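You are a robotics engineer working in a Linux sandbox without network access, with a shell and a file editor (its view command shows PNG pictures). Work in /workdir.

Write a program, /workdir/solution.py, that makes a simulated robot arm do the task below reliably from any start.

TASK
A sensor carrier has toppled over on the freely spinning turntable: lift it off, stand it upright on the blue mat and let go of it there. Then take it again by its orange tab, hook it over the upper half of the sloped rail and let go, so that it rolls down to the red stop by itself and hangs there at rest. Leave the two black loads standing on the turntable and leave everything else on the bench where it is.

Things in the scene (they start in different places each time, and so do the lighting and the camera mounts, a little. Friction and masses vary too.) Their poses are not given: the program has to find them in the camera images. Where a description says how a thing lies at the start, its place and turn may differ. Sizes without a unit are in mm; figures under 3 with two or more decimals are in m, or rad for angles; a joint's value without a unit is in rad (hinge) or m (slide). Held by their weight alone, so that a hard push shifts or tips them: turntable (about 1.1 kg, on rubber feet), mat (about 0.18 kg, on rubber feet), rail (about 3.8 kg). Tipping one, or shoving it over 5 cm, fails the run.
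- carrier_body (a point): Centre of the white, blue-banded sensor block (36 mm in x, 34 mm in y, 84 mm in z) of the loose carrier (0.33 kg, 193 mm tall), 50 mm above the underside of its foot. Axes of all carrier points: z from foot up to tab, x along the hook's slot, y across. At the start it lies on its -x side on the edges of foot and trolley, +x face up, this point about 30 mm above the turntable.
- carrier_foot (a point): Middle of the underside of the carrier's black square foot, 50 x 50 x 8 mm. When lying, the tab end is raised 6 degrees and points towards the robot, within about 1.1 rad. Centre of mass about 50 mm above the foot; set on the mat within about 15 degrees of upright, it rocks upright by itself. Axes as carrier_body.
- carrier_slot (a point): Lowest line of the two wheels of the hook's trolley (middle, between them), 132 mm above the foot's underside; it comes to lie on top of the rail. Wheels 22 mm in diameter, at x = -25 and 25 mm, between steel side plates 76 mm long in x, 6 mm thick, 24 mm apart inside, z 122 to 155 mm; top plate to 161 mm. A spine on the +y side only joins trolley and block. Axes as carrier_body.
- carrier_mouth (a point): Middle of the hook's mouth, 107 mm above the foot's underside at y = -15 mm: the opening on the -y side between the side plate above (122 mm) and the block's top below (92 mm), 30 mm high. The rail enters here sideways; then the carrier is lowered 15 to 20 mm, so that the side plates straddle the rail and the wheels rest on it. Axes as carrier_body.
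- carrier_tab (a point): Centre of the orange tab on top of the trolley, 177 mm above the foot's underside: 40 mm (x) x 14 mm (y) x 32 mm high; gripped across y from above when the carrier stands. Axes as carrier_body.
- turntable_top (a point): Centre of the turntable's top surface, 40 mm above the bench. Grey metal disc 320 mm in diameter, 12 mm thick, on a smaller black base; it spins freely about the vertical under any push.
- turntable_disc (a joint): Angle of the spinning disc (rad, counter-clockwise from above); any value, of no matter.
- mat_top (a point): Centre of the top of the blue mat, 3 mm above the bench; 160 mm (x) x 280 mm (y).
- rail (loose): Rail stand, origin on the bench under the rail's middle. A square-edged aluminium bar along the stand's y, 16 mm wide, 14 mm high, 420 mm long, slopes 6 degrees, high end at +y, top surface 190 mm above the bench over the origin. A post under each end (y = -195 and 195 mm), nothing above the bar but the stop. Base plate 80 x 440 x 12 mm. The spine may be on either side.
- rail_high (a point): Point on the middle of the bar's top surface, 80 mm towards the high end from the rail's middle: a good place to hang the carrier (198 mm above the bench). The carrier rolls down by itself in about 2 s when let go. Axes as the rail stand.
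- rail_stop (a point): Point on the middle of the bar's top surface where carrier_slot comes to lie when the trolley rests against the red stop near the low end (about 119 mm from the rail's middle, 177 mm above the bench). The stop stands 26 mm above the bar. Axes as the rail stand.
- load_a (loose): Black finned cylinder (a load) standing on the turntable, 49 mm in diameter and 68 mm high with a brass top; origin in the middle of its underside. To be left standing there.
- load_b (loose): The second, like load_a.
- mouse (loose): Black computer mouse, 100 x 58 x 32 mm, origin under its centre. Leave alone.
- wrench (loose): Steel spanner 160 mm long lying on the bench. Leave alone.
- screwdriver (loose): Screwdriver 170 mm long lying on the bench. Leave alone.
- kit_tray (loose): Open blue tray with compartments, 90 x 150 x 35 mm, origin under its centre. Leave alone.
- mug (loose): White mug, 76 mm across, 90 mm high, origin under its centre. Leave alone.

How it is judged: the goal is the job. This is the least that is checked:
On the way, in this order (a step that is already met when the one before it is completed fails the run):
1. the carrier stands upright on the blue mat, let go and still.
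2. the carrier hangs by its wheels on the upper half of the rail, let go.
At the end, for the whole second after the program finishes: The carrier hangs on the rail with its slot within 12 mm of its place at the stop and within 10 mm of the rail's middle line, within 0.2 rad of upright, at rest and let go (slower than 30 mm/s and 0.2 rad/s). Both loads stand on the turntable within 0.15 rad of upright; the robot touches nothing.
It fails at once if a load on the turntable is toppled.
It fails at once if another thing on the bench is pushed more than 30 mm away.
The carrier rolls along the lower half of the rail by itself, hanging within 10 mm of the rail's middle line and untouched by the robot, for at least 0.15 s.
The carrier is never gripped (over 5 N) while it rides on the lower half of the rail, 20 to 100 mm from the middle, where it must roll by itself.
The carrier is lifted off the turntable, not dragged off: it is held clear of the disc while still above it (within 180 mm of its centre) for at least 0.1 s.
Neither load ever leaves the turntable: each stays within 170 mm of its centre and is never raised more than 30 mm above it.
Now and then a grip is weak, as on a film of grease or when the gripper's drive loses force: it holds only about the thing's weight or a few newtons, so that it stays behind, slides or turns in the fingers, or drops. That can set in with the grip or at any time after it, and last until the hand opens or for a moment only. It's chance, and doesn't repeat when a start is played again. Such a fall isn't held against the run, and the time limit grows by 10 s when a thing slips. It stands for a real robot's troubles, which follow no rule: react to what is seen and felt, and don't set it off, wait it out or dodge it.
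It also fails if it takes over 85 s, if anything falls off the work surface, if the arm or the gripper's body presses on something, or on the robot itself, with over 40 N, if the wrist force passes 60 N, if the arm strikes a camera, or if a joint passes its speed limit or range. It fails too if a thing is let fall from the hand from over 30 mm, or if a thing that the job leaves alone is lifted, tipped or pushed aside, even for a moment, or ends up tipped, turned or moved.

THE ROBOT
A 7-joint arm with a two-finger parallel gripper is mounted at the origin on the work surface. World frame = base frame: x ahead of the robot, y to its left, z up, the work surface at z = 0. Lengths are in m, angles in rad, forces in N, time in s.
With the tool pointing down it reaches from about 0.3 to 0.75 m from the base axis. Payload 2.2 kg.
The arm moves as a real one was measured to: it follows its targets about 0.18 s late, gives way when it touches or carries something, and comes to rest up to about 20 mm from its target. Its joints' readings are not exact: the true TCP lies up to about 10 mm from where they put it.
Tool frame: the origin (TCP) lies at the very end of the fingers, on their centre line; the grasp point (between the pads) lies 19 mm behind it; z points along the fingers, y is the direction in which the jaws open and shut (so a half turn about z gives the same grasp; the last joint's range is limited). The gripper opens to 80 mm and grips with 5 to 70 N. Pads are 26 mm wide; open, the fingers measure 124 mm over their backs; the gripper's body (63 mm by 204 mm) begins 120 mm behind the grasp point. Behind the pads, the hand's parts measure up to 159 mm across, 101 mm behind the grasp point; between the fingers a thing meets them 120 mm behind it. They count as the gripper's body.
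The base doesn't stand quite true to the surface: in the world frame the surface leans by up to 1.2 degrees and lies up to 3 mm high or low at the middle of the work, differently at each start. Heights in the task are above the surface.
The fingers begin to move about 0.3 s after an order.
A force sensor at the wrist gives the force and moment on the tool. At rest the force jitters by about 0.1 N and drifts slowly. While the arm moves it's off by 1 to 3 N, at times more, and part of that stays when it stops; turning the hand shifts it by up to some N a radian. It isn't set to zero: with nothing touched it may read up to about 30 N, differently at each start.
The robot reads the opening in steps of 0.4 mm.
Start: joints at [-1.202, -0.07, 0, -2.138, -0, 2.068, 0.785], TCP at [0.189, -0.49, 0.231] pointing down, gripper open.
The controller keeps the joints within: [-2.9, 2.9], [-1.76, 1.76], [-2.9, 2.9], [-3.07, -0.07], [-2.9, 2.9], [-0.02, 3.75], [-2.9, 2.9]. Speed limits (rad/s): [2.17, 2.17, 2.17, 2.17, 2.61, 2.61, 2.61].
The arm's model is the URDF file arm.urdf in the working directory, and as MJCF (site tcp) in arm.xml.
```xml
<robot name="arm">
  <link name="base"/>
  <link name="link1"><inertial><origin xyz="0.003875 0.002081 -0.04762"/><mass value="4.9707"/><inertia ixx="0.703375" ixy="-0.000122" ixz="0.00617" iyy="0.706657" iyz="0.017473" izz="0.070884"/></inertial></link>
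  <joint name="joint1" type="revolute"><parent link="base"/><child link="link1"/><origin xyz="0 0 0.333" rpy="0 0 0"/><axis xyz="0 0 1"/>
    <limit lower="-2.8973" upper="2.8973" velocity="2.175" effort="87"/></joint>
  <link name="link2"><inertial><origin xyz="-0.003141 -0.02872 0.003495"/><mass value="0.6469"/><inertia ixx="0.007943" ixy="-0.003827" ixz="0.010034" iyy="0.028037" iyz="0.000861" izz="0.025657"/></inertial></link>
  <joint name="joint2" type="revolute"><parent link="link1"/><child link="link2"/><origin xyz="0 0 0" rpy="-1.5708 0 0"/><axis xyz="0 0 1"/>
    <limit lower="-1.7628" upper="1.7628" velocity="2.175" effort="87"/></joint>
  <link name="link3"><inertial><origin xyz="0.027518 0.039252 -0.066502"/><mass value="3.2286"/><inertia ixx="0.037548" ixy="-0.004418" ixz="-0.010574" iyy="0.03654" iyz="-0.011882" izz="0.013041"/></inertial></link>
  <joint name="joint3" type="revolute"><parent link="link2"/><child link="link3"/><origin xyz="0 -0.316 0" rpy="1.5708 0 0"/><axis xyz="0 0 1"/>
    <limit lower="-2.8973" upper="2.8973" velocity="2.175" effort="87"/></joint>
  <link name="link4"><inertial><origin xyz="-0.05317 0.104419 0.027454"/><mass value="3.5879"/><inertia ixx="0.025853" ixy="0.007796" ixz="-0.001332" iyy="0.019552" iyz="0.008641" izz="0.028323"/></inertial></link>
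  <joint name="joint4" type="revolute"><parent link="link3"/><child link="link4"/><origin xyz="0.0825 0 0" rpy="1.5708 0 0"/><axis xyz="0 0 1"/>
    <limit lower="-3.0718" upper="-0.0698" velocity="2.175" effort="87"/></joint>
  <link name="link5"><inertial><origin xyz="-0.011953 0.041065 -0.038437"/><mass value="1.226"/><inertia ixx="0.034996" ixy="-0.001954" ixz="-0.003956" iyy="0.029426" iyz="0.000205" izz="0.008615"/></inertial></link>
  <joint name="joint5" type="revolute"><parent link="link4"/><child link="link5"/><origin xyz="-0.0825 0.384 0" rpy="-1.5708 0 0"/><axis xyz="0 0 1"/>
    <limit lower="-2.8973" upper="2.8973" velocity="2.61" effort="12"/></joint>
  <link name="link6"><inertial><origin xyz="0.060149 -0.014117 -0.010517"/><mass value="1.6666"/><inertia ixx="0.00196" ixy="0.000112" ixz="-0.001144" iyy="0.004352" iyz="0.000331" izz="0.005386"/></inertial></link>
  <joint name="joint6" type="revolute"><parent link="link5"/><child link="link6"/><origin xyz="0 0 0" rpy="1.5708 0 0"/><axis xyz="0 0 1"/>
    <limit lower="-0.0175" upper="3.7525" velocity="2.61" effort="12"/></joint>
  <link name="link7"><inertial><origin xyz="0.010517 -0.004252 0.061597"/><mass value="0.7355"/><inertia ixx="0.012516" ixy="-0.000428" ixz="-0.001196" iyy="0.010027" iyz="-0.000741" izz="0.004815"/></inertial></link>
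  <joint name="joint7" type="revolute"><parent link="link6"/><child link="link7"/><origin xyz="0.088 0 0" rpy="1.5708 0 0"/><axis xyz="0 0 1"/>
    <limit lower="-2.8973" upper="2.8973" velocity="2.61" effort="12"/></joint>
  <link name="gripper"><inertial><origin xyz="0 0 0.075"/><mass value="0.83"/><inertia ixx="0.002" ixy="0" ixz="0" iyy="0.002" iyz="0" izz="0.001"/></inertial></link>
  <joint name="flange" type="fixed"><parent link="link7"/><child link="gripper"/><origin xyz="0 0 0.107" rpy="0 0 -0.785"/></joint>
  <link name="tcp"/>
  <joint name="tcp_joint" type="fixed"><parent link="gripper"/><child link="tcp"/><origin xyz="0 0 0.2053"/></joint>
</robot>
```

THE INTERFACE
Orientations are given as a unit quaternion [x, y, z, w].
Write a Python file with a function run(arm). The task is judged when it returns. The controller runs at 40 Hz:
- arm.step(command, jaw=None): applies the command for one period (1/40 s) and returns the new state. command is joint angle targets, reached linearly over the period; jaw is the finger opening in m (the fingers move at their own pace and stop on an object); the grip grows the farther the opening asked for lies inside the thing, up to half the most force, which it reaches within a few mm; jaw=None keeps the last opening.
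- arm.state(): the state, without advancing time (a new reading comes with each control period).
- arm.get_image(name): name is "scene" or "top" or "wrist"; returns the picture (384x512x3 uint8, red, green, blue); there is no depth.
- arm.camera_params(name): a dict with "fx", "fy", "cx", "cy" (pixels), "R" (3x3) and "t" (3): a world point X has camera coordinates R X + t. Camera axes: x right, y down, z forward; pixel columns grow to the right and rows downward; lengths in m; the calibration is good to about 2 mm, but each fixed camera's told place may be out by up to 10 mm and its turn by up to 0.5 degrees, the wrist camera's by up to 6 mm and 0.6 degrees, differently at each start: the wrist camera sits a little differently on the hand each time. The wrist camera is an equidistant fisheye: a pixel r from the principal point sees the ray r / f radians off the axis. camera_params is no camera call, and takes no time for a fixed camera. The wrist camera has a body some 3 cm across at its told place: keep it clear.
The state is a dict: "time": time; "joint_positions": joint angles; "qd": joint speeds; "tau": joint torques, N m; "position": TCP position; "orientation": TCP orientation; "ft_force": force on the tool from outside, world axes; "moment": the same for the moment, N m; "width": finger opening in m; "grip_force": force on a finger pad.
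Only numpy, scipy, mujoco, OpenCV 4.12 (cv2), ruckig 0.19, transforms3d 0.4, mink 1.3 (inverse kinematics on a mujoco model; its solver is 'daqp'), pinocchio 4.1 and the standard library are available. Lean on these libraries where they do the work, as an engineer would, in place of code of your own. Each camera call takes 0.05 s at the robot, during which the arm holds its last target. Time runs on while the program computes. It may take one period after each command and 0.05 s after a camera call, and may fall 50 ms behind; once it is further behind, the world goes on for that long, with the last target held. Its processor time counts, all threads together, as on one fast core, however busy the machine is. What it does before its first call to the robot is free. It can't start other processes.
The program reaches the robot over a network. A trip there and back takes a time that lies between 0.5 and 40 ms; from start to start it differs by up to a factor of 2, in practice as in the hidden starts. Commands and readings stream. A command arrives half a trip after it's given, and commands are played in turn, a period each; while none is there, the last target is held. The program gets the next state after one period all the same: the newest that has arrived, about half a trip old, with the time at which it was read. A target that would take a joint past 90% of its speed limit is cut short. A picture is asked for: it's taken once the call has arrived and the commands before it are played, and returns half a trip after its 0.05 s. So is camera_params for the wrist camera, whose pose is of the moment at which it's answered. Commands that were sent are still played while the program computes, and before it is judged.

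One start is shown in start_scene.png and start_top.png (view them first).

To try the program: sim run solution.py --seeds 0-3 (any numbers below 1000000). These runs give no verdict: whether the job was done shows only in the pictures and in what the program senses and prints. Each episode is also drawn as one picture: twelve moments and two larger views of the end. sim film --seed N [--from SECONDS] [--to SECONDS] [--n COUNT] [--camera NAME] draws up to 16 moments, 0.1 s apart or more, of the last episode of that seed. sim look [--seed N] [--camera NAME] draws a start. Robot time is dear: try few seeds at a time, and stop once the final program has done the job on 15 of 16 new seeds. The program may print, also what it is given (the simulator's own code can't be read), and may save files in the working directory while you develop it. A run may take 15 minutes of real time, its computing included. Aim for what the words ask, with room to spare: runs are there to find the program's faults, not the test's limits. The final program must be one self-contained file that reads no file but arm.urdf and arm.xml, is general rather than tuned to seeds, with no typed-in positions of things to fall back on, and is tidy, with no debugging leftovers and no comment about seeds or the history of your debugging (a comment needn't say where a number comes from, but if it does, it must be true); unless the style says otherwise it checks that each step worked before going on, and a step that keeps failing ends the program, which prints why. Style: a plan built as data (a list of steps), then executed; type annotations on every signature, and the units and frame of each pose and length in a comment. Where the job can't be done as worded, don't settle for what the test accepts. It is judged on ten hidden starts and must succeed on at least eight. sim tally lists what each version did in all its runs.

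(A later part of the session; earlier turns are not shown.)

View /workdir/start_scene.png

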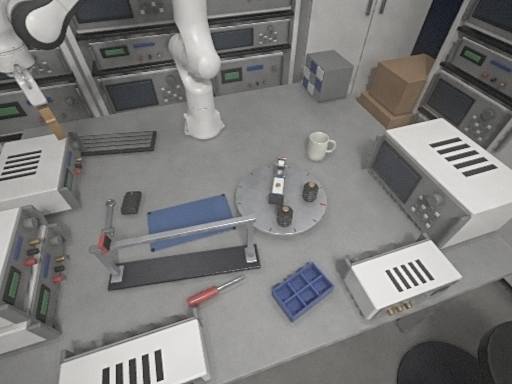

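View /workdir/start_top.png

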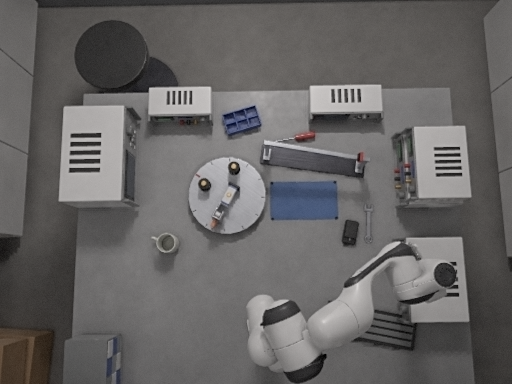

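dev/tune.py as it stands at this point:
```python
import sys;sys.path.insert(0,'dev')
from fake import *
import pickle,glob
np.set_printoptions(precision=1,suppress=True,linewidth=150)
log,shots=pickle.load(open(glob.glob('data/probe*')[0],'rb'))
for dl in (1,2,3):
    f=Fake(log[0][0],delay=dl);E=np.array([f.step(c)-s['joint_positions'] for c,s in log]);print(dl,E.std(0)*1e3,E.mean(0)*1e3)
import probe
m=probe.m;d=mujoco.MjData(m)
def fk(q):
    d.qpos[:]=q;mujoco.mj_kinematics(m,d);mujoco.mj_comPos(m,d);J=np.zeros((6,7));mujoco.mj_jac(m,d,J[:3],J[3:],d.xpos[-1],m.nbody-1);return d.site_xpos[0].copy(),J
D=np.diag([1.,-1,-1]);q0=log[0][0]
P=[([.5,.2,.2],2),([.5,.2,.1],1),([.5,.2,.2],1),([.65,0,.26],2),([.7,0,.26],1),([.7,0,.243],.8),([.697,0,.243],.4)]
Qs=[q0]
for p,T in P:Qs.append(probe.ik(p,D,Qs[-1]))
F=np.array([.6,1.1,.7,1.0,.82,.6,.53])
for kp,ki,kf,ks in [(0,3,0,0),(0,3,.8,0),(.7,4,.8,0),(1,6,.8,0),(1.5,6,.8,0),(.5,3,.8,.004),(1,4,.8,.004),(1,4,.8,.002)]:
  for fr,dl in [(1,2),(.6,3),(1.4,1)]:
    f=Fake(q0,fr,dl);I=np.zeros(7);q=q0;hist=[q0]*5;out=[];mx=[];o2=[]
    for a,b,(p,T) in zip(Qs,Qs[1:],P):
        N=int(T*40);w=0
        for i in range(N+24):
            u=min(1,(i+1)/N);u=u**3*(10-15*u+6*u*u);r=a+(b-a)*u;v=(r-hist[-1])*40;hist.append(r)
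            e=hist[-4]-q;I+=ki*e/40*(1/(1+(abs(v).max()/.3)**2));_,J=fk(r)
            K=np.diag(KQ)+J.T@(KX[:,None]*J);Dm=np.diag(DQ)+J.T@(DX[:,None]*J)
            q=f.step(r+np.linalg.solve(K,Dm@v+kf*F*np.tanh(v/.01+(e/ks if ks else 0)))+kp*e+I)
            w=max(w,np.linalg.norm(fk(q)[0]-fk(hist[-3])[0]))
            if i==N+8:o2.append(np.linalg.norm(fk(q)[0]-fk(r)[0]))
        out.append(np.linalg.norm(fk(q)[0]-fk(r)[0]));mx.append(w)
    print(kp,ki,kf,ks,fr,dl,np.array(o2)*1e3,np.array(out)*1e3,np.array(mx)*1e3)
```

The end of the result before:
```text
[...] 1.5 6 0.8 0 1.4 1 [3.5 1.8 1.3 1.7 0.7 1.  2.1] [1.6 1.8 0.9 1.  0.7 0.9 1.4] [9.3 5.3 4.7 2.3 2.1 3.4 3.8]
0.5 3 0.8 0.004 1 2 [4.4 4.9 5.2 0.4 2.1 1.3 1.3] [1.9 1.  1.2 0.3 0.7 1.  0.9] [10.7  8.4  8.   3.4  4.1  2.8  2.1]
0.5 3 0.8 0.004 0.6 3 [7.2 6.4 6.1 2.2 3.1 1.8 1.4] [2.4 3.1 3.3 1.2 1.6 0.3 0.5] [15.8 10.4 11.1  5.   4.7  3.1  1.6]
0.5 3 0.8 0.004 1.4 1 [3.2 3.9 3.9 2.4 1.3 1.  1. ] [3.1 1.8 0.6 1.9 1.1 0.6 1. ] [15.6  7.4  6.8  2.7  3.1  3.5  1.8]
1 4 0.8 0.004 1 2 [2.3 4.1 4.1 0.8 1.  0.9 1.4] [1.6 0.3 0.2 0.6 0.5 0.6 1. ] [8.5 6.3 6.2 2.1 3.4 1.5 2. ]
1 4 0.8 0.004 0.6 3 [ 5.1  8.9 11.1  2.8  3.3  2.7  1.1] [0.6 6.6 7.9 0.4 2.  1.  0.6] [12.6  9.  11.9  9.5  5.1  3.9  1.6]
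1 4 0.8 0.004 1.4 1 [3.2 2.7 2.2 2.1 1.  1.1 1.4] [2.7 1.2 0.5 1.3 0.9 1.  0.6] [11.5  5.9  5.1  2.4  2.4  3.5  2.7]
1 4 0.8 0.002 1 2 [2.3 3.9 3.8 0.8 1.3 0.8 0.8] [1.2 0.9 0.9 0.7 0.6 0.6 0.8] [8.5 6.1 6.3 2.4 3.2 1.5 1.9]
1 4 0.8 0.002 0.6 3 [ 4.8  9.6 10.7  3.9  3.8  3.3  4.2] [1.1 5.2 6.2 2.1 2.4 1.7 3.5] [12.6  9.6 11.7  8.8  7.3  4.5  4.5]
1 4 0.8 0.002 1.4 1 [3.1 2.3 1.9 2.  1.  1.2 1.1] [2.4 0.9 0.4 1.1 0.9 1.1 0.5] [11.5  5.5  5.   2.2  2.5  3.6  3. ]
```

```bash
cd /workdir; sed -i 's/for dl in (1,2,3)/for dl in (3,4)/; s/hist=\[q0\]\*5/hist=[q0]*7/; s/hist\[-4\]-q/hist[-lag]-q/; s/fk(hist\[-3\])/fk(hist[-lag])/; s/\[(1,2),(.6,3),(1.4,1)\]/[(1,3),(.7,4),(1.3,3)]/; s/^for kp,ki,kf,ks in .*/for kp,ki,kf,ks,lag in [(.5,3,.8,0,5),(.5,3,.8,.004,5),(.5,3,.8,.004,6),(.7,3,.8,.004,5),(.3,2,.8,.003,5),(.5,2,.7,.003,5),(.5,1.5,.8,.002,5)]:/' dev/tune.py; python dev/tune.py
```

```text
3 [5.7 6.6 6.9 3.6 1.2 4.  2.8] [-0.6  0.1 -1.2 -2.4  1.4  1.9 -1.8]
4 [3.4 7.  1.8 4.1 3.1 6.4 9.9] [-3.2  0.  -1.2 -2.2  1.5  1.6 -0.8]
0.5 3 0.8 0 1 3 [4.6 5.  5.4 1.1 2.1 1.7 1.9] [3.1 2.7 2.3 0.6 2.4 1.5 2.1] [26.  11.4 11.7  8.8  4.1  3.9  2.1]
0.5 3 0.8 0 0.7 4 [4.9 3.9 3.8 1.2 3.1 2.2 2.6] [0.9 4.8 5.  1.  1.6 1.6 2. ] [20.1 12.6 13.1  8.4  5.2  3.1  2.8]
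0.5 3 0.8 0 1.3 3 [3.7 4.3 5.5 2.8 1.9 1.7 2. ] [3.9 4.7 4.1 1.  1.9 2.5 1.9] [25.4 11.7 11.6  7.7  4.4  2.8  2.5]
0.5 3 0.8 0.004 1 3 [5.3 5.1 5.3 0.5 2.3 1.4 1.4] [1.5 1.4 1.5 0.4 1.2 0.9 0.7] [26.  11.3 11.   8.4  4.3  3.3  2.3]
0.5 3 0.8 0.004 0.7 4 [7.2 4.3 3.7 1.8 1.9 1.  0.9] [3.2 0.9 1.2 1.6 1.4 0.9 0.5] [20.1 12.6 12.3  7.3  5.5  3.2  1.9]
0.5 3 0.8 0.004 1.3 3 [4.3 5.2 5.6 0.8 2.1 1.7 2. ] [2.8 1.  1.4 0.6 1.6 1.  1.4] [25.4 11.4 10.6  7.   4.4  3.3  2.3]
0.5 3 0.8 0.004 1 3 [5.5 5.8 5.8 2.3 2.3 1.7 1.6] [2.9 0.8 0.7 2.1 0.8 1.3 1.1] [35.3 11.6 11.4 10.2  4.3  2.4  2. ]
0.5 3 0.8 0.004 0.7 4 [7.4 5.  4.2 1.7 2.6 1.  0.4] [1.2 1.1 0.8 1.6 1.5 1.1 0.2] [26.7 11.9 11.7  8.9  4.9  2.6  1.6]
0.5 3 0.8 0.004 1.3 3 [4.6 5.1 5.2 2.8 1.4 1.5 1.3] [4.1 1.2 1.5 2.2 1.5 0.9 0.7] [34.6 11.7 10.9  9.3  4.4  3.7  1.7]
0.7 3 0.8 0.004 1 3 [4.4 5.2 5.3 0.3 2.3 1.3 1.1] [1.5 1.4 1.4 0.3 1.1 1.  0.9] [25.6 10.9 10.7  8.   4.3  2.7  2.4]
0.7 3 0.8 0.004 0.7 4 [7.  6.3 5.1 2.3 3.  1.6 1.3] [4.6 4.4 4.  1.2 1.7 1.4 1.5] [20.1 12.3 12.4  7.3  5.6  5.2  2.4]
0.7 3 0.8 0.004 1.3 3 [3.4 5.1 5.1 1.1 2.1 1.5 1.5] [2.5 0.6 1.3 0.8 1.3 1.  1.5] [25.  11.1 10.4  6.4  4.5  2.9  1.5]
0.3 2 0.8 0.003 1 3 [5.3 2.8 2.9 0.6 1.9 1.8 1.4] [2.8 2.7 2.3 0.5 1.  1.4 0.9] [26.1 11.2 10.7  8.4  4.   2.7  1.5]
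0.3 2 0.8 0.003 0.7 4 [5.3 0.6 0.9 1.5 0.7 0.7 0.8] [1.2 1.9 2.2 1.8 1.7 1.1 0.3] [19.3 12.5 12.6  6.8  5.   2.5  1.6]
0.3 2 0.8 0.003 1.3 3 [4.3 3.5 3.8 0.2 2.1 1.8 1.8] [3.7 2.9 2.2 0.2 2.  1.  1.5] [25.2 11.3 10.1  6.9  4.1  3.3  1.8]
0.5 2 0.7 0.003 1 3 [4.3 3.9 4.2 0.3 2.3 1.9 1.7] [2.6 1.2 1.1 0.3 0.6 1.5 1.5] [25.1 10.8 10.2  7.3  4.1  2.5  2. ]
0.5 2 0.7 0.003 0.7 4 [4.9 2.6 2.4 0.7 1.7 0.3 0.8] [2.1 0.8 0.6 0.8 1.6 1.1 0.6] [18.5 12.  11.7  6.7  4.8  2.7  1.4]
0.5 2 0.7 0.003 1.3 3 [3.4 3.5 3.9 0.7 1.8 1.8 1.4] [3.1 2.2 0.8 0.4 1.6 0.8 1.2] [24.4 11.   9.6  5.9  4.1  3.1  1.5]
0.5 1.5 0.8 0.002 1 3 [4.3 2.8 3.3 0.2 1.9 1.5 1.2] [2.2 1.2 0.9 0.2 0.7 1.4 1.1] [25.  10.9  9.9  7.6  3.8  2.1  1.3]
0.5 1.5 0.8 0.002 0.7 4 [4.9 2.2 2.7 1.5 1.8 0.5 1.4] [2.6 1.8 1.6 0.6 0.7 0.5 0.6] [18.1 12.2 11.6  6.2  4.6  3.   1.5]
0.5 1.5 0.8 0.002 1.3 3 [3.3 2.7 3.4 0.6 1.6 1.6 1.1] [2.7 2.1 0.9 0.4 1.6 0.9 0.8] [24.2 10.9  9.1  5.9  3.9  2.9  1.4]
```

```bash
cd /workdir; cat > dev/v3.py <<'E'
import pickle,glob,cv2,numpy as np
from scipy.spatial.transform import Rotation as Rot
log,shots=pickle.load(open(glob.glob('data/probe*')[0],'rb'))
W=[s for s in shots if s[0]=='wrist']
out=[]
for n,im,c,s in (W[2],W[3]):
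    R=Rot.from_quat(s['orientation']).as_matrix();p=s['position'];w=s['width']
    k=3;I=cv2.resize(im[190:,:,::-1],None,fx=k,fy=k,interpolation=cv2.INTER_CUBIC)
    def pr(P):
        X=c['R']@(R@P+p)+c['t'];r=np.hypot(*X[:2]);return X[:2]/r*np.arctan2(r,X[2])*c['fx']+[c['cx'],c['cy']]
    for sg in(-1,1):
      for z in np.arange(0,.121,.01):
        for P in ([.013,w/2,-z],[-.013,w/2,-z],[.013,w/2+z*.33,-z]):
            u=pr(np.array(P)*[1,sg,1]);cv2.circle(I,(int((u[0]+.5)*k),int((u[1]-190+.5)*k)),2,(0,255,0),-1)
    out.append(I)
cv2.imwrite('m.png',np.vstack(out))
E
python dev/v3.py
```

View /workdir/m.png

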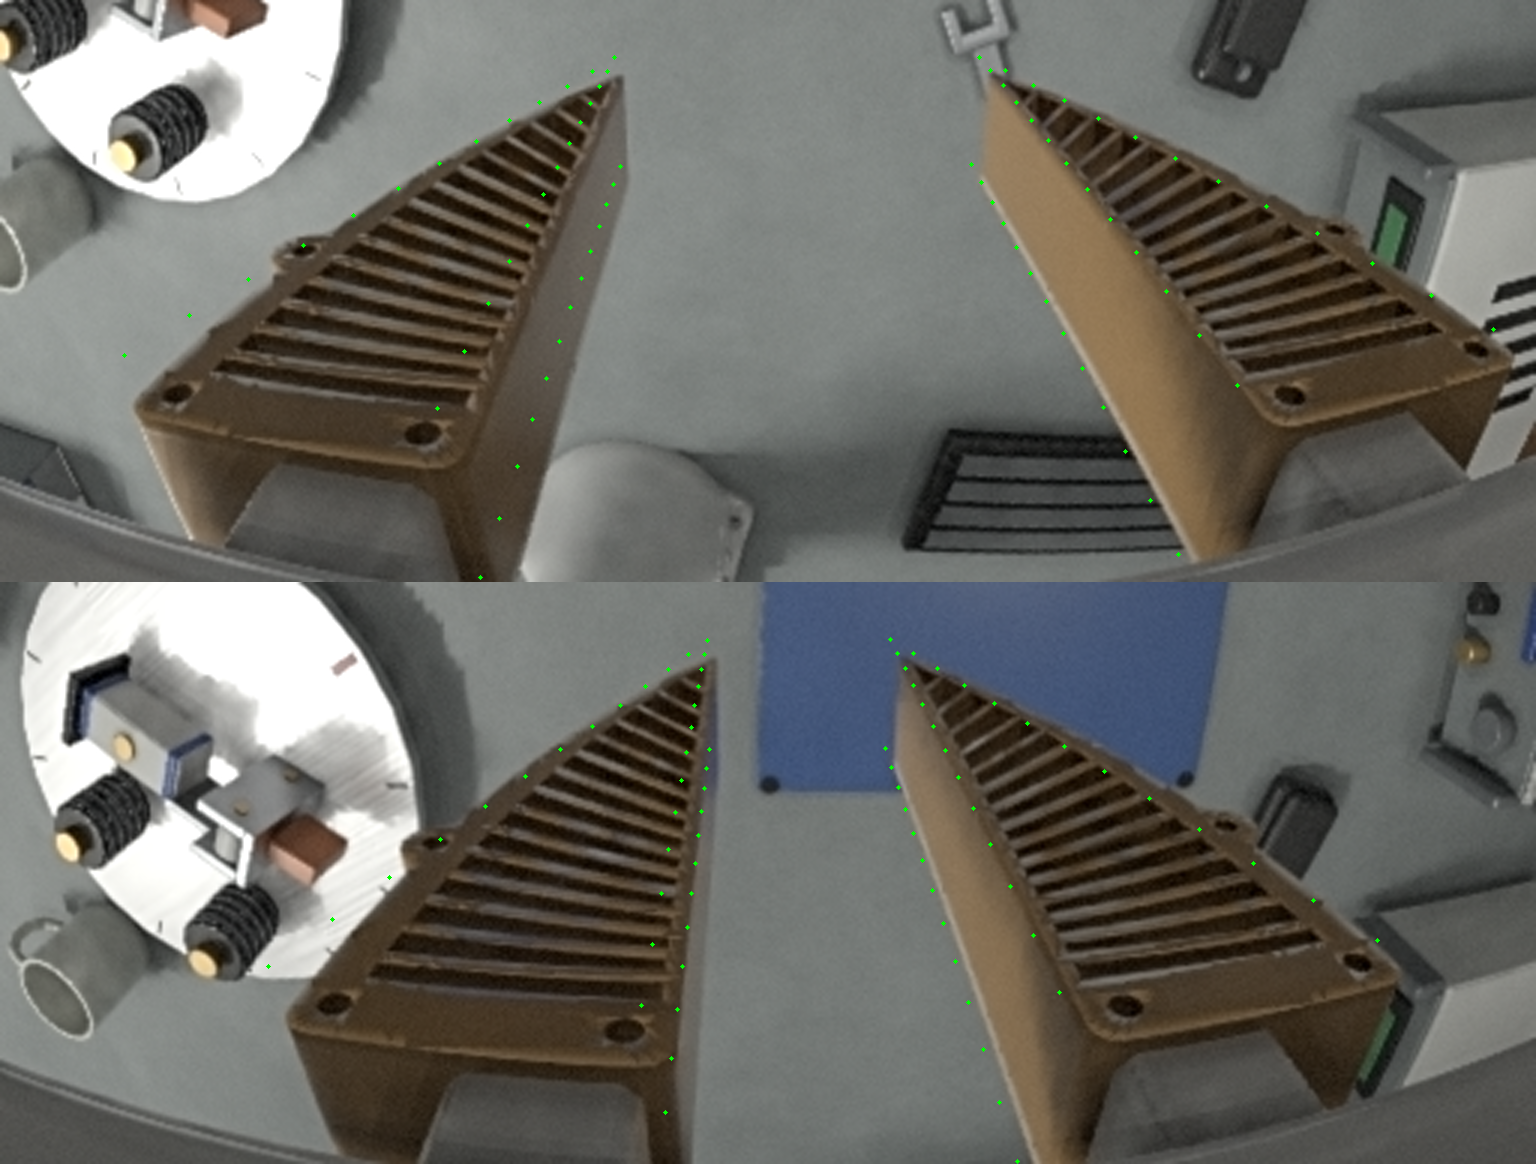

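```bash
cd /workdir; mkdir -p src; cat > src/a_head.py <<'E'
"""Stand a toppled sensor carrier on the mat, then hang it on the sloped rail.

Units are m, rad, N and s unless a comment says otherwise. A pose is a 4x4 matrix that takes
points from a thing's own frame into the world (robot base) frame, or into the frame named in
its comment. Things' own frames are those of the task; the carrier's origin is the middle of the
underside of its foot. The tool frame has z along the fingers, y along the jaws' travel, and the
wrist camera on its +x side.
"""
from __future__ import annotations

import itertools
from collections import deque
from dataclasses import dataclass, replace
from typing import Any, Callable, Iterator, Sequence

import cv2
import mink
import mujoco
import numpy as np
import ruckig
from scipy.optimize import least_squares
from scipy.spatial import ConvexHull
from scipy.spatial.transform import Rotation

cv2.setNumThreads(1)
Array = np.ndarray
Vector = Sequence[float] | Array


class StepFailed(Exception):
    """A step did not do what it should; the message says why."""


# ---------------------------------------------------------------------------------- geometry

def pose(position: Vector = (0, 0, 0), turn: Vector = (0, 0, 0)) -> Array:
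    """Pose from a position (m) and a rotation vector (rad), both in the parent frame."""
    result = np.eye(4)
    result[:3, :3] = Rotation.from_rotvec(turn).as_matrix()
    result[:3, 3] = position
    return result


def apply(frame: Array, points: Vector) -> Array:
    """Points (m) of a frame, expressed in that frame's parent."""
    return np.asarray(points) @ frame[:3, :3].T + frame[:3, 3]


def inverse(frame: Array) -> Array:
    return np.linalg.inv(frame)


def nudged(frame: Array, shift: Vector, turn: Vector = (0, 0, 0)) -> Array:
    """A pose shifted (m) and turned about its own origin (rad), both in the parent's axes."""
    result = pose(frame[:3, 3] + shift, turn)
    result[:3, :3] = result[:3, :3] @ frame[:3, :3]
    return result


def offset(start: Array, end: Array) -> Array:
    """Shift (m) and turn (rad), in the parent's axes, that nudge one pose onto another."""
    turn = Rotation.from_matrix(end[:3, :3] @ start[:3, :3].T).as_rotvec()
    return np.r_[end[:3, 3] - start[:3, 3], turn]


def lean(frame: Array) -> float:
    """Angle (rad) between a frame's z axis and the vertical."""
    return float(np.arccos(np.clip(frame[2, 2], -1, 1)))


def unit(vectors: Array) -> Array:
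    return vectors / np.maximum(np.linalg.norm(vectors, axis=-1, keepdims=True), 1e-12)


def box(x: Vector, y: Vector, z: Vector) -> Array:
    """Corners (m) of a box given by its limits along each axis in mm."""
    return np.array(list(itertools.product(x, y, z))) / 1000


def cylinder(radius: float, z: Vector, sides: int = 12) -> Array:
    """Corners (m) of a prism round the z axis; radius and limits in mm."""
    angles = np.linspace(0, 2 * np.pi, sides, endpoint=False)
    return np.array([(radius * np.cos(a), radius * np.sin(a), h) for a in angles for h in z]) / 1000


# ------------------------------------------------------------------------------ shape models

BLUE, WARM, BLACK, LIGHT, METAL, BACKGROUND = range(6)  # WARM: red, orange, brass or brown


class Shape:
    """A thing made of coloured convex solids, sampled along its edges and over its faces.

    Corners, samples and their spacing are in m, in the thing's own frame.
    """

    def __init__(self, solids: Sequence[tuple[int, Array]], spacing: float) -> None:
        self.solids = [corners for _, corners in solids]
        self.colours = np.array([colour for colour, _ in solids] + [BACKGROUND])
        hulls = [ConvexHull(corners) for corners in self.solids]
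        planes = [np.unique(hull.equations.round(6), axis=0) for hull in hulls]
        self.planes = np.stack([np.resize(p, (max(map(len, planes)), 4)) for p in planes])

        edges = [sample for hull in hulls for sample in self._sample_edges(hull, spacing)]
        points, tangents = map(np.array, zip(*edges))
        bare = self.distance(points) > -2e-4
        self.edge_points, self.edge_tangents = points[bare], tangents[bare]

        faces = [(point, normal, colour) for hull, colour in zip(hulls, self.colours)
                 for point, normal in self._sample_faces(hull) if colour != METAL]
        points, normals, colours = map(np.array, zip(*faces))
        bare = self.distance(points + 1e-4 * normals) > 0
        self.face_points, self.face_normals = points[bare], normals[bare]
        self.face_colours = colours[bare]

    @staticmethod
    def _sample_edges(hull: ConvexHull, spacing: float) -> Iterator[tuple[Array, Array]]:
        for face, neighbours in enumerate(hull.neighbors):
            for other in neighbours[neighbours > face]:
                if hull.equations[face, :3] @ hull.equations[other, :3] < 0.999:
                    a, b = hull.points[np.intersect1d(hull.simplices[face], hull.simplices[other])]
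                    count = max(1, round(np.linalg.norm(b - a) / spacing))
                    for share in (np.arange(count) + 0.5) / count:
                        yield a + share * (b - a), unit(b - a)

    @staticmethod
    def _sample_faces(hull: ConvexHull, count: int = 120) -> Iterator[tuple[Array, Array]]:
        random = np.random.default_rng(0)
        triangles = hull.points[hull.simplices]
        areas = np.linalg.norm(np.cross(triangles[:, 1] - triangles[:, 0],
                                        triangles[:, 2] - triangles[:, 0]), axis=1)
        for face in random.choice(len(areas), count, p=areas / areas.sum()):
            yield random.dirichlet([2, 2, 2]) @ triangles[face], hull.equations[face, :3]

    def distance(self, points: Array) -> Array:
        """Lower bound on each point's distance (m) from the thing; negative inside it."""
        heights = self.planes[..., :3] @ points.T + self.planes[..., 3:]
        return heights.max(axis=1).min(axis=0)

    def cast(self, eye: Array, points: Array) -> tuple[Array, Array]:
        """First solid (-1: none) on the ray from eye to each point, and at what share of it."""
        heights = (self.planes[..., :3] @ eye + self.planes[..., 3])[..., None]
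        rates = self.planes[..., :3] @ (points - eye).T + 1e-12
        shares = -heights / rates
        enter = np.where(rates < 0, shares, 0).max(axis=1)
        leave = np.where(rates > 0, shares, np.inf).min(axis=1)
        enter[enter > leave] = np.inf
        first = enter.min(axis=0)
        return np.where(np.isfinite(first), enter.argmin(axis=0), -1), first


SLOPE = np.radians(6)                        # of the rail, and of the carrier lying on an x side
BAR = pose((0, 0, 0.190), (SLOPE, 0, 0))     # middle of the bar's top, in the rail stand's frame
TURNTABLE_RADIUS, TURNTABLE_HEIGHT = 0.160, 0.040
MAT_HEIGHT = 0.003
LOAD_RADIUS, LOAD_HEIGHT = 0.0245, 0.068
BODY = np.array([0, 0, 0.050])               # carrier frame: centre of the block and of mass
SLOT = np.array([0, 0, 0.132])               # carrier frame: lowest line of the wheels
TAB = np.array([0, 0, 0.177])                # carrier frame: centre of the tab

CARRIER = Shape([
    (BLACK, box((-25, 25), (-25, 25), (0, 8))),                               # foot
    (LIGHT, box((-18, 18), (-17, 17), (8, 92))),                              # block
    (BLUE, box((-18.4, 18.4), (-17.4, 17.4), (10, 18))),                      # bands
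    (BLUE, box((-18.4, 18.4), (-17.4, 17.4), (82, 90))),
    (WARM, apply(pose(BODY, (0, np.pi / 2, 0)), cylinder(9, (17, 21), 8))),   # brass boss
    (METAL, box((-30, 30), (12, 18), (88, 122))),                             # spine
    (METAL, box((-38, 38), (12, 18), (122, 155))),                            # side plates
    (METAL, box((-38, 38), (-18, -12), (122, 155))),
    (METAL, box((-38, 38), (-18, 18), (155, 161))),                           # top plate
    (WARM, box((-20, 20), (-7, 7), (161, 193))),                              # tab
], spacing=0.004)
RAIL = Shape([
    (BLACK, box((-40, 40), (-220, 220), (0, 12))),                            # base plate
    (LIGHT, apply(BAR, box((-8, 8), (-210, 210), (-14, 0)))),                 # bar
    (WARM, apply(BAR, box((-15, 15), (-180, -160), (0, 26)))),                # stop
    (METAL, box((-6, 6), (189, 201), (12, 197))),                             # posts
    (METAL, box((-6, 6), (-201, -189), (12, 156))),
], spacing=0.008)
MAT = Shape([(BLUE, box((-80, 80), (-140, 140), (-3, 0)))], spacing=0.008)


def finger_solids(opening: float) -> list[Array]:
    """Corners (m, tool frame) of the two wedge-shaped fingers at an opening (m)."""
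    profile = ((0, 0), (0.001, 0), (0, -0.122), (0.036, -0.122))  # from the pad outwards, and z
    return [np.array([(x, side * (opening / 2 + y), z) for x in (-0.013, 0.013) for y, z in profile])
            for side in (-1, 1)]


E
cat > src/b_vision.py <<'E'
# ------------------------------------------------------------------------------------ vision

@dataclass(frozen=True)
class View:
    """A picture, prepared for fitting, and the camera that took it."""
    channels: Array      # per pixel: blueness, warmth, brightness, relative to the median grey
    likeness: Array      # per pixel, 0 to 1: how well it matches BLUE, WARM, BLACK and LIGHT
    usable: Array        # per pixel: False where the hand hides the scene
    focal: Array         # px
    centre: Array        # px
    fisheye: bool
    camera: Array        # pose of the camera in the view's frame (the world, until rebased)

    @staticmethod
    def of(image: Array, params: dict[str, Any], fisheye: bool) -> View:
        rgb = image.astype(np.float32)
        coarse = rgb[::6, ::6].reshape(-1, 3)
        grey = coarse[(np.ptp(coarse, axis=1) < 0.25 * coarse.mean(axis=1))]
        rgb /= np.median(grey, axis=0)
        red, green, blue = rgb.transpose(2, 0, 1)
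        channels = np.dstack([blue - (red + green) / 2, red - (green + blue) / 2,
                              0.3 * red + 0.55 * green + 0.15 * blue])
        brightness = channels[..., 2]
        blueness, warmth = (channels[..., i] / (brightness + 0.1) for i in (0, 1))
        plain = np.clip(2 - np.maximum(blueness, warmth) / 0.15, 0, 1)
        likeness = np.clip(np.dstack([(blueness - 0.1) / 0.2, (warmth - 0.1) / 0.2,
                                      plain * (0.8 - brightness) / 0.25,
                                      plain * (brightness - 0.55) / 0.45]), 0, 1)
        extrinsic = np.eye(4)
        extrinsic[:3, :3], extrinsic[:3, 3] = params["R"], params["t"]
        return View(channels, likeness, np.ones(image.shape[:2], bool),
                    np.array([params["fx"], params["fy"]]), np.array([params["cx"], params["cy"]]),
                    fisheye, inverse(extrinsic))

    def rebased(self, frame: Array) -> View:
        """The same view, working in another frame."""
        return replace(self, camera=inverse(frame) @ self.camera)

    def project(self, points: Array) -> Array:
        """Pixels at which points (m, view's frame) appear."""
        local = (points - self.camera[:3, 3]) @ self.camera[:3, :3]
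        if self.fisheye:
            radius = np.hypot(local[..., :1], local[..., 1:2]) + 1e-12
            scale = np.arctan2(radius, local[..., 2:]) / radius
        else:
            scale = 1 / np.maximum(local[..., 2:], 1e-6)
        return local[..., :2] * scale * self.focal + self.centre

    def backproject(self, pixels: Array, height: float) -> Array:
        """Points (m, view's frame) at a height (m) that appear at the pixels."""
        flat = (pixels - self.centre) / self.focal
        radius = np.linalg.norm(flat, axis=-1, keepdims=True) + 1e-12
        depth = radius / np.tan(radius) if self.fisheye else np.ones_like(radius)
        rays = np.concatenate([flat, depth], axis=-1) @ self.camera[:3, :3].T
        return self.camera[:3, 3] + rays * (height - self.camera[2, 3]) / rays[..., 2:]

    def sees(self, pixels: Array) -> Array:
        """Whether pixels lie inside the picture and clear of the hand."""
        limit = np.array(self.usable.shape[::-1]) - 4
        inside = np.clip(pixels, 3, limit)
        column, row = np.moveaxis(np.rint(inside).astype(int), -1, 0)
        return (inside == pixels).all(axis=-1) & self.usable[row, column]

    def blobs(self, colour: int, least: int) -> list[Array]:
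        """The pixels of each patch of a colour that has at least so many."""
        mask = (self.likeness[..., colour] > 0.6) & self.usable
        count, labels, stats, _ = cv2.connectedComponentsWithStats(mask.astype(np.uint8))
        return [np.argwhere(labels == i)[:, ::-1].astype(float)
                for i in range(1, count) if stats[i, cv2.CC_STAT_AREA] >= least]


def sample(image: Array, pixels: Array) -> Array:
    """Interpolated values of an image at a two-dimensional array of pixels."""
    return cv2.remap(image, pixels.astype(np.float32), None, cv2.INTER_LINEAR,
                     borderMode=cv2.BORDER_REPLICATE)


def colour_match(view: View, shape: Shape, poses: Array, occlusion: bool = False) -> Array:
    """For each pose (view's frame), 0 to 1: how well the picture has the shape's colours there."""
    turns = poses[:, :3, :3].transpose(0, 2, 1)
    pixels = view.project(shape.face_points @ turns + poses[:, None, :3, 3])
    eyes = np.einsum("nij,nj->ni", turns, view.camera[:3, 3] - poses[:, :3, 3])
    facing = np.einsum("npi,pi->np", unit(eyes[:, None] - shape.face_points), shape.face_normals)
    weights = np.maximum(facing, 0) * view.sees(pixels)
    if occlusion:
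        weights *= np.array([shape.cast(eye, shape.face_points)[1] > 0.999 for eye in eyes])
    likeness = sample(view.likeness, pixels)
    scores = []
    for colour in np.unique(shape.face_colours):
        own = shape.face_colours == colour
        matched = (weights[:, own] * likeness[:, own, colour]).sum(axis=1)
        scores.append((matched + 0.3) / (weights[:, own].sum(axis=1) + 1))  # 0.3 if out of sight
    return np.mean(scores, axis=0)


def match_edges(view: View, shape: Shape, guess: Array,
                reach: float) -> tuple[Array, Array, Array, Array]:
    """Search the picture, up to reach (px) either way, for the outlines of a shape's solids.

    Returns the visible edge points (shape's frame), the pixels found for them, the edges' normals
    in the picture, and the strength (0 to 1) of each find.
    """
    local = view.rebased(guess)
    eye = local.camera[:3, 3]
    shown = local.sees(local.project(shape.edge_points))
    points, tangents = shape.edge_points[shown], shape.edge_tangents[shown]
    across = unit(np.cross(tangents, points - eye)) * 0.001
    ahead, behind = shape.cast(eye, points + across)[0], shape.cast(eye, points - across)[0]
    outline = (ahead != behind) & (shape.cast(eye, points)[1] > 0.998)
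    points, tangents, across = points[outline], tangents[outline], across[outline]
    if not len(points):
        return points, np.empty((0, 2)), np.empty((0, 2)), np.empty(0)
    ahead, behind = shape.colours[ahead[outline]], shape.colours[behind[outline]]

    pixels = local.project(points)
    normals = unit(local.project(points + 0.001 * tangents) - pixels) @ np.array([[0, 1], [-1, 0]])
    normals *= np.sign(np.sum(normals * (local.project(points + across) - pixels), axis=1))[:, None]
    steps = np.arange(-reach - 1, reach + 1.01, 0.25)
    profiles = sample(view.channels, pixels[:, None] + steps[:, None] * normals[:, None])
    rises, steps = profiles[:, 8:] - profiles[:, :-8], steps[4:-4]
    response = np.abs(rises[..., 2]) / 0.4
    for colour, channel, typical in ((BLACK, 2, -0.3), (WARM, 1, 0.12), (BLUE, 0, 0.12)):
        sign = (ahead == colour).astype(float) - (behind == colour)
        response[sign != 0] = (sign[:, None] * rises[..., channel] / typical)[sign != 0]
    best = np.argmax(response * (1 - 0.4 * (steps / reach) ** 2), axis=1)
    peak = np.maximum(response[np.arange(len(best)), best], 1e-6)
    crest = np.maximum(response - 0.6 * peak[:, None], 0) * (np.abs(steps - steps[best, None]) < 1.6)
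    shift = crest @ steps / (crest.sum(axis=1) + 1e-9)
    return points, pixels + shift[:, None] * normals, normals, np.minimum(peak, 1)


@dataclass(frozen=True)
class Fit:
    pose: Array       # in the frame of the view it was fitted in
    quality: float    # 0 to 1: colour match times the share of the outline that was found


def fit_shape(view: View, shape: Shape, guess: Array, spread: Vector,
              reaches: Vector = (6, 4, 3, 2)) -> Fit:
    """Refine a pose on the picture's edges; spread is the guess's, as a shift (m) and turn (rad)."""
    spread, change, found = np.asarray(spread), np.zeros(6), 0.0

    def moved(scaled: Array) -> Array:
        return nudged(guess, (scaled * spread)[:3], (scaled * spread)[3:])

    for reach in reaches:
        points, pixels, normals, strength = match_edges(view, shape, moved(change), reach)
        if len(points) < 12:
            return Fit(guess, 0.0)

        def misses(scaled: Array) -> Array:
            return np.sum((view.project(apply(moved(scaled), points)) - pixels) * normals, axis=1)

        def residuals(scaled: Array) -> Array:
            miss = misses(scaled)
            return np.r_[strength * miss / np.sqrt(1 + np.abs(miss) * 4 / reach), scaled]

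        change = least_squares(residuals, change, method="lm", ftol=1e-3, max_nfev=40).x
        found = float(np.mean((np.abs(misses(change)) < 1) & (strength > 0.25)))
    result = moved(change)
    return Fit(result, found * float(colour_match(view, shape, result[None], occlusion=True)[0]))


def best_fit(view: View, shape: Shape, guesses: Sequence[Array], spread: Vector,
             tries: int = 3) -> Fit:
    """Refine those few distinct guesses whose colours match best, and keep the best result."""
    if not len(guesses):
        return Fit(np.eye(4), 0.0)
    poses = np.array(guesses)
    scores = np.concatenate([colour_match(view, shape, part)
                             for part in np.array_split(poses, 1 + len(poses) // 200)])
    fits = []
    for _ in range(min(tries, len(poses))):
        guess = poses[np.argmax(scores)]
        fits.append(fit_shape(view, shape, guess, spread))
        near = ((np.abs(poses - guess)[:, :3, :3].max(axis=(1, 2)) < 0.1)
                & (np.abs(poses - guess)[:, :3, 3].max(axis=1) < 0.01))
        scores[near] -= 1
    return max(fits, key=lambda fit: fit.quality)


E
cat > dev/lib.py <<'E'
import pickle,glob,sys
exec(open('/workdir/src/a_head.py').read()+open('/workdir/src/b_vision.py').read())
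np.set_printoptions(precision=4,suppress=True,linewidth=150)
def tool(s): return pose(s['position'],Rotation.from_quat(s['orientation']).as_rotvec())
def draw(im,view,items,k=3,crop=None):
    I=cv2.resize(im[...,::-1],None,fx=k,fy=k,interpolation=cv2.INTER_CUBIC);A=[]
    for sh,T in items:
        p,px,n,st=match_edges(view,sh,T,2)
        U=view.project(apply(T,p));A.append(U)
        for u in U: cv2.circle(I,(int((u[0]+.5)*k),int((u[1]+.5)*k)),1,(0,255,0),-1)
    if crop:
        c=(np.vstack(A).min(0)+np.vstack(A).max(0))/2*k;x,y=np.clip(c-np.array(crop)/2,0,np.array(I.shape[1::-1])-crop).astype(int);I=I[y:y+crop[1],x:x+crop[0]]
    return I
E
cat > dev/t1.py <<'E'
exec(open('dev/lib.py').read())
import time
log,shots=pickle.load(open(glob.glob('data/probe*')[0],'rb'))
W=[s for s in shots if s[0]=='wrist']
out=[]
for n,im,c,s in W:
    v=View.of(im,c,True).rebased(tool(s));sh=Shape([(WARM,f) for f in finger_solids(s['width'])],.003)
    keep=sh.edge_points[:,2]>-.085;sh.edge_points=sh.edge_points[keep];sh.edge_tangents=sh.edge_tangents[keep]
    t=time.time();f=fit_shape(v,sh,np.eye(4),[.004]*3+[.005]*3,(12,8,4,3,2));print(offset(np.eye(4),f.pose)*1000,f.quality,s['width'],time.time()-t)
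    out.append(draw(im,v,[(sh,f.pose)])[570:])
cv2.imwrite('m.png',np.vstack([out[2],out[3],out[6]]))
E
python dev/t1.py
```

View /workdir/m.png

```text
[ 0.4961  0.801   0.5128 -1.0256 -1.8595  0.3814] 0.2842792543357096 0.080608 0.015935420989990234
[ 0.5236  0.5633 -1.1362 -0.9567 -2.5729  1.0143] 0.27503145758692005 0.080608 0.014644384384155273
[ 0.5236  0.8256 -3.9164 -1.378  -2.4965  1.742 ] 0.27719806506972733 0.080608 0.014117240905761719
[ 2.8563  0.0743 -3.0982  2.1122 -4.5745 -0.6281] 0.4185247624939116 0.040128 0.015025138854980469
[ 2.6624 -0.8288  0.8273  1.2843 -0.5985 -0.2144] 0.2502946487201752 0.000352 0.015170574188232422
[ 0.5939  0.8318 -3.1347 -1.0332 -1.3732  0.7746] 0.24103079401024 0.079904 0.016620397567749023
[ 2.9414 -0.003  -6.0631  1.2473 -4.8123 -0.6926] 0.2852273823911405 0.05984 0.0173952579498291
[ 2.4184  1.7443  1.2498 -0.0485 -2.3401  1.1436] 0.357007806254468 0.020064 0.014883995056152344
```

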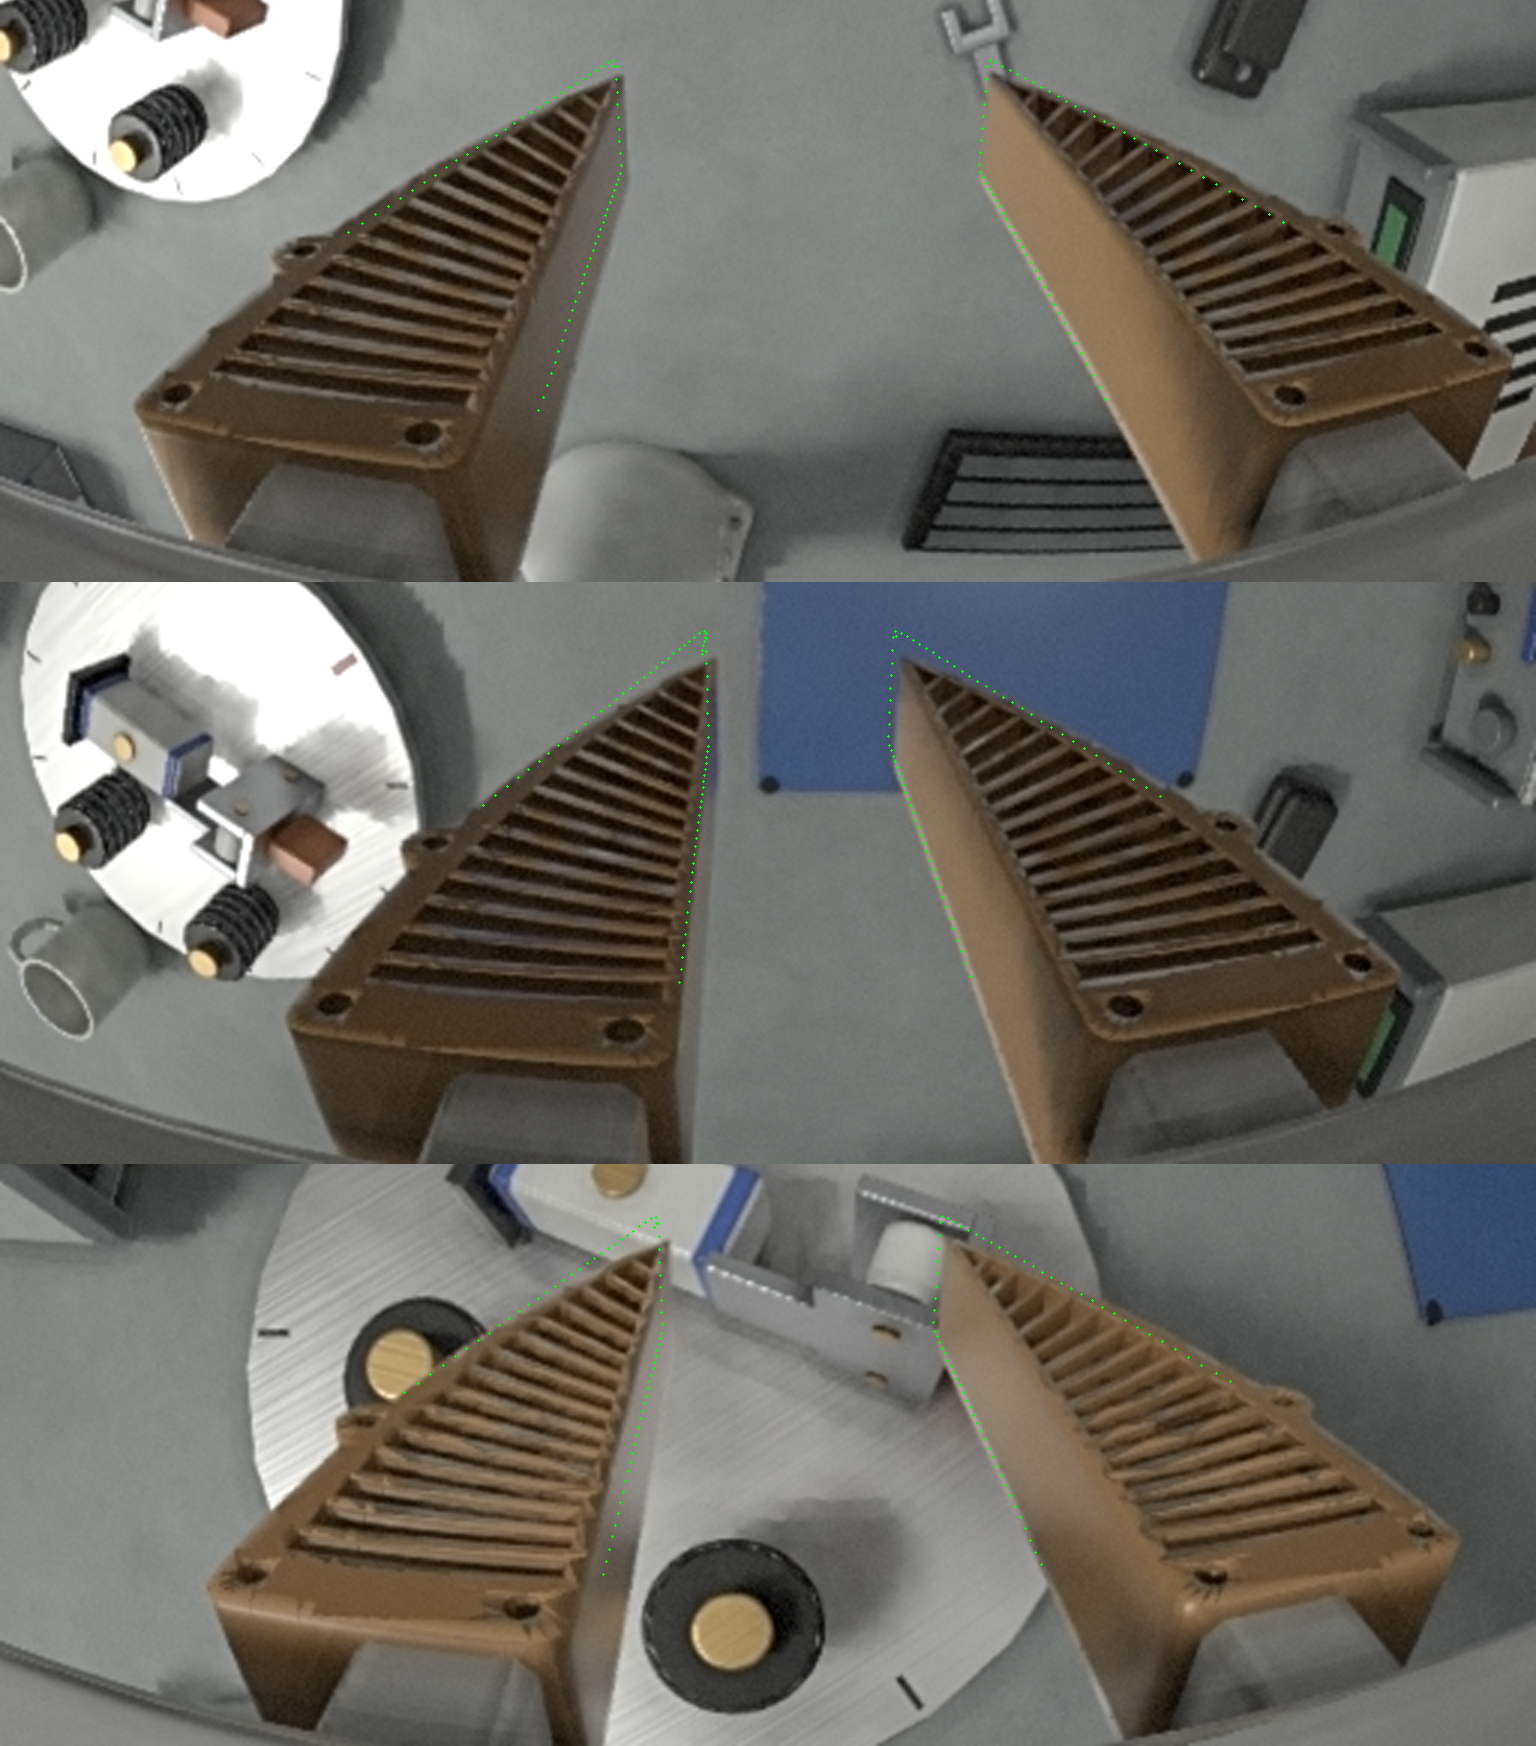

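```bash
cd /workdir; cat > dev/t2.py <<'E'
exec(open('dev/lib.py').read())
log,shots=pickle.load(open(glob.glob('data/probe*')[0],'rb'))
W=[s for s in shots if s[0]=='wrist']
# (view, side(-1 left), id, u, v)
O=[(2,-1,0,622,75),(2,-1,1,628,183),(2,1,0,989,73),(2,1,1,982,180),(2,-1,2,177,394),(2,-1,3,422,434),(2,1,3,1291,396),(2,1,2,1477,348),(2,-1,4,303,249),(2,1,4,1336,230),
(3,-1,0,715,76),(3,1,0,899,75),(3,1,1,895,183),(3,-1,2,334,421),(3,-1,3,624,448),(3,1,3,1126,423),(3,1,2,1358,380),(3,-1,4,437,261),(3,1,4,1227,242),
(6,-1,0,668,76),(6,1,0,944,75),(6,1,1,937,183),(6,-1,2,250,410),(6,-1,3,521,444),(6,1,3,1211,412),(6,1,2,1421,366),
(2,-1,5,136,405),(2,1,5,1511,360),(3,-1,5,288,432),(3,1,5,1398,394)]
V={i:View.of(W[i][1],W[i][2],True).rebased(tool(W[i][3])) for i in (2,3,6)}
def res(x):
    T=pose(x[:3],x[3:6]);P=np.vstack([[x[6],x[7],0],[-x[6],x[7],0],x[8:].reshape(-1,3)]);r=[]
    for i,sg,k,u,v in O:
        p=P[k]*[1,sg,1]+[0,sg*W[i][3]['width']/2,0];r+=list(V[i].project(apply(T,p))-[(u+.5)/3-.5,(v+.5)/3-.5+190])
    return np.r_[r,x[3:6]/.02]
s=least_squares(res,np.r_[np.zeros(6),.013,0,[.013,.03,-.11],[.013,.005,-.11],[.013,.03,-.08],[.013,.035,-.115]],x_scale=.001)
print(s.x*1000,s.fun.round(1)); print(np.sqrt(np.diag(np.linalg.inv(s.jac.T@s.jac)))*300)
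T=pose(s.x[:3],s.x[3:6]); v=V[2].rebased(T);w=W[2][3]['width']
def onplane(u,vv,sg):
    px=np.array([(u+.5)/3-.5,(vv+.5)/3-.5+190]);a=v.backproject(px,0);c=v.camera[:3,3];return (c+(a-c)*(sg*w/2-c[1])/(a[1]-c[1]))*1000
for a in [(1195,560,1),(1110,412,1),(1040,290,1),(523,560,-1),(570,385,-1),(1255,405,1),(1130,235,1),(460,455,-1)]:print(a,onplane(*a))
E
python dev/t2.py
```

```text
[  -3.1692    1.9927   -2.6008    7.2351   -1.8463   -1.7488   12.9201    0.0647   13.3957   34.7182 -118.2661   13.6032    4.5121 -118.5078
   14.0374   33.9071  -84.3646   12.6411   39.2164 -120.8435] [-0.1  0.3 -0.2  0.4  0.2  0.1 -0.5  0.  -0.4 -0.4 -0.3 -0.3  0.1 -0.   0.1  0.6  0.2  0.1  0.2 -0.2  0.  -0.   0.4 -0.1 -0.1 -0.  -0.2  0.1 -0.1
  0.3 -0.   0.5  0.4  0.3 -0.1 -0.3 -0.1  0.4  0.4  0.   0.1 -0.3 -0.  -0.4  0.8 -0.6  0.3 -0.3 -0.2 -0.2 -0.3 -0.   0.  -0.2 -0.3 -0.5 -0.2  1.3
 -0.1 -0.8  0.4 -0.1 -0.1]
[0.4643 0.0695 1.1704 0.887  5.8467 0.8295 0.112  0.2104 0.8474 0.2717 1.1594 0.8813 0.1501 1.2237 0.6985 0.3252 1.1693 0.868  0.315  1.1655]
(1195, 560, 1) [ -11.9092   40.304  -117.8423]
(1110, 412, 1) [-13.1143  40.304  -85.3604]
(1040, 290, 1) [-13.8505  40.304  -47.7376]
(523, 560, -1) [ -14.6087  -40.304  -109.6909]
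(570, 385, -1) [-13.8535 -40.304  -73.4537]
(1255, 405, 1) [  13.121    40.304  -118.2705]
(1130, 235, 1) [ 14.3149  40.304  -79.922 ]
(460, 455, -1) [  12.9479  -40.304  -120.4247]
```

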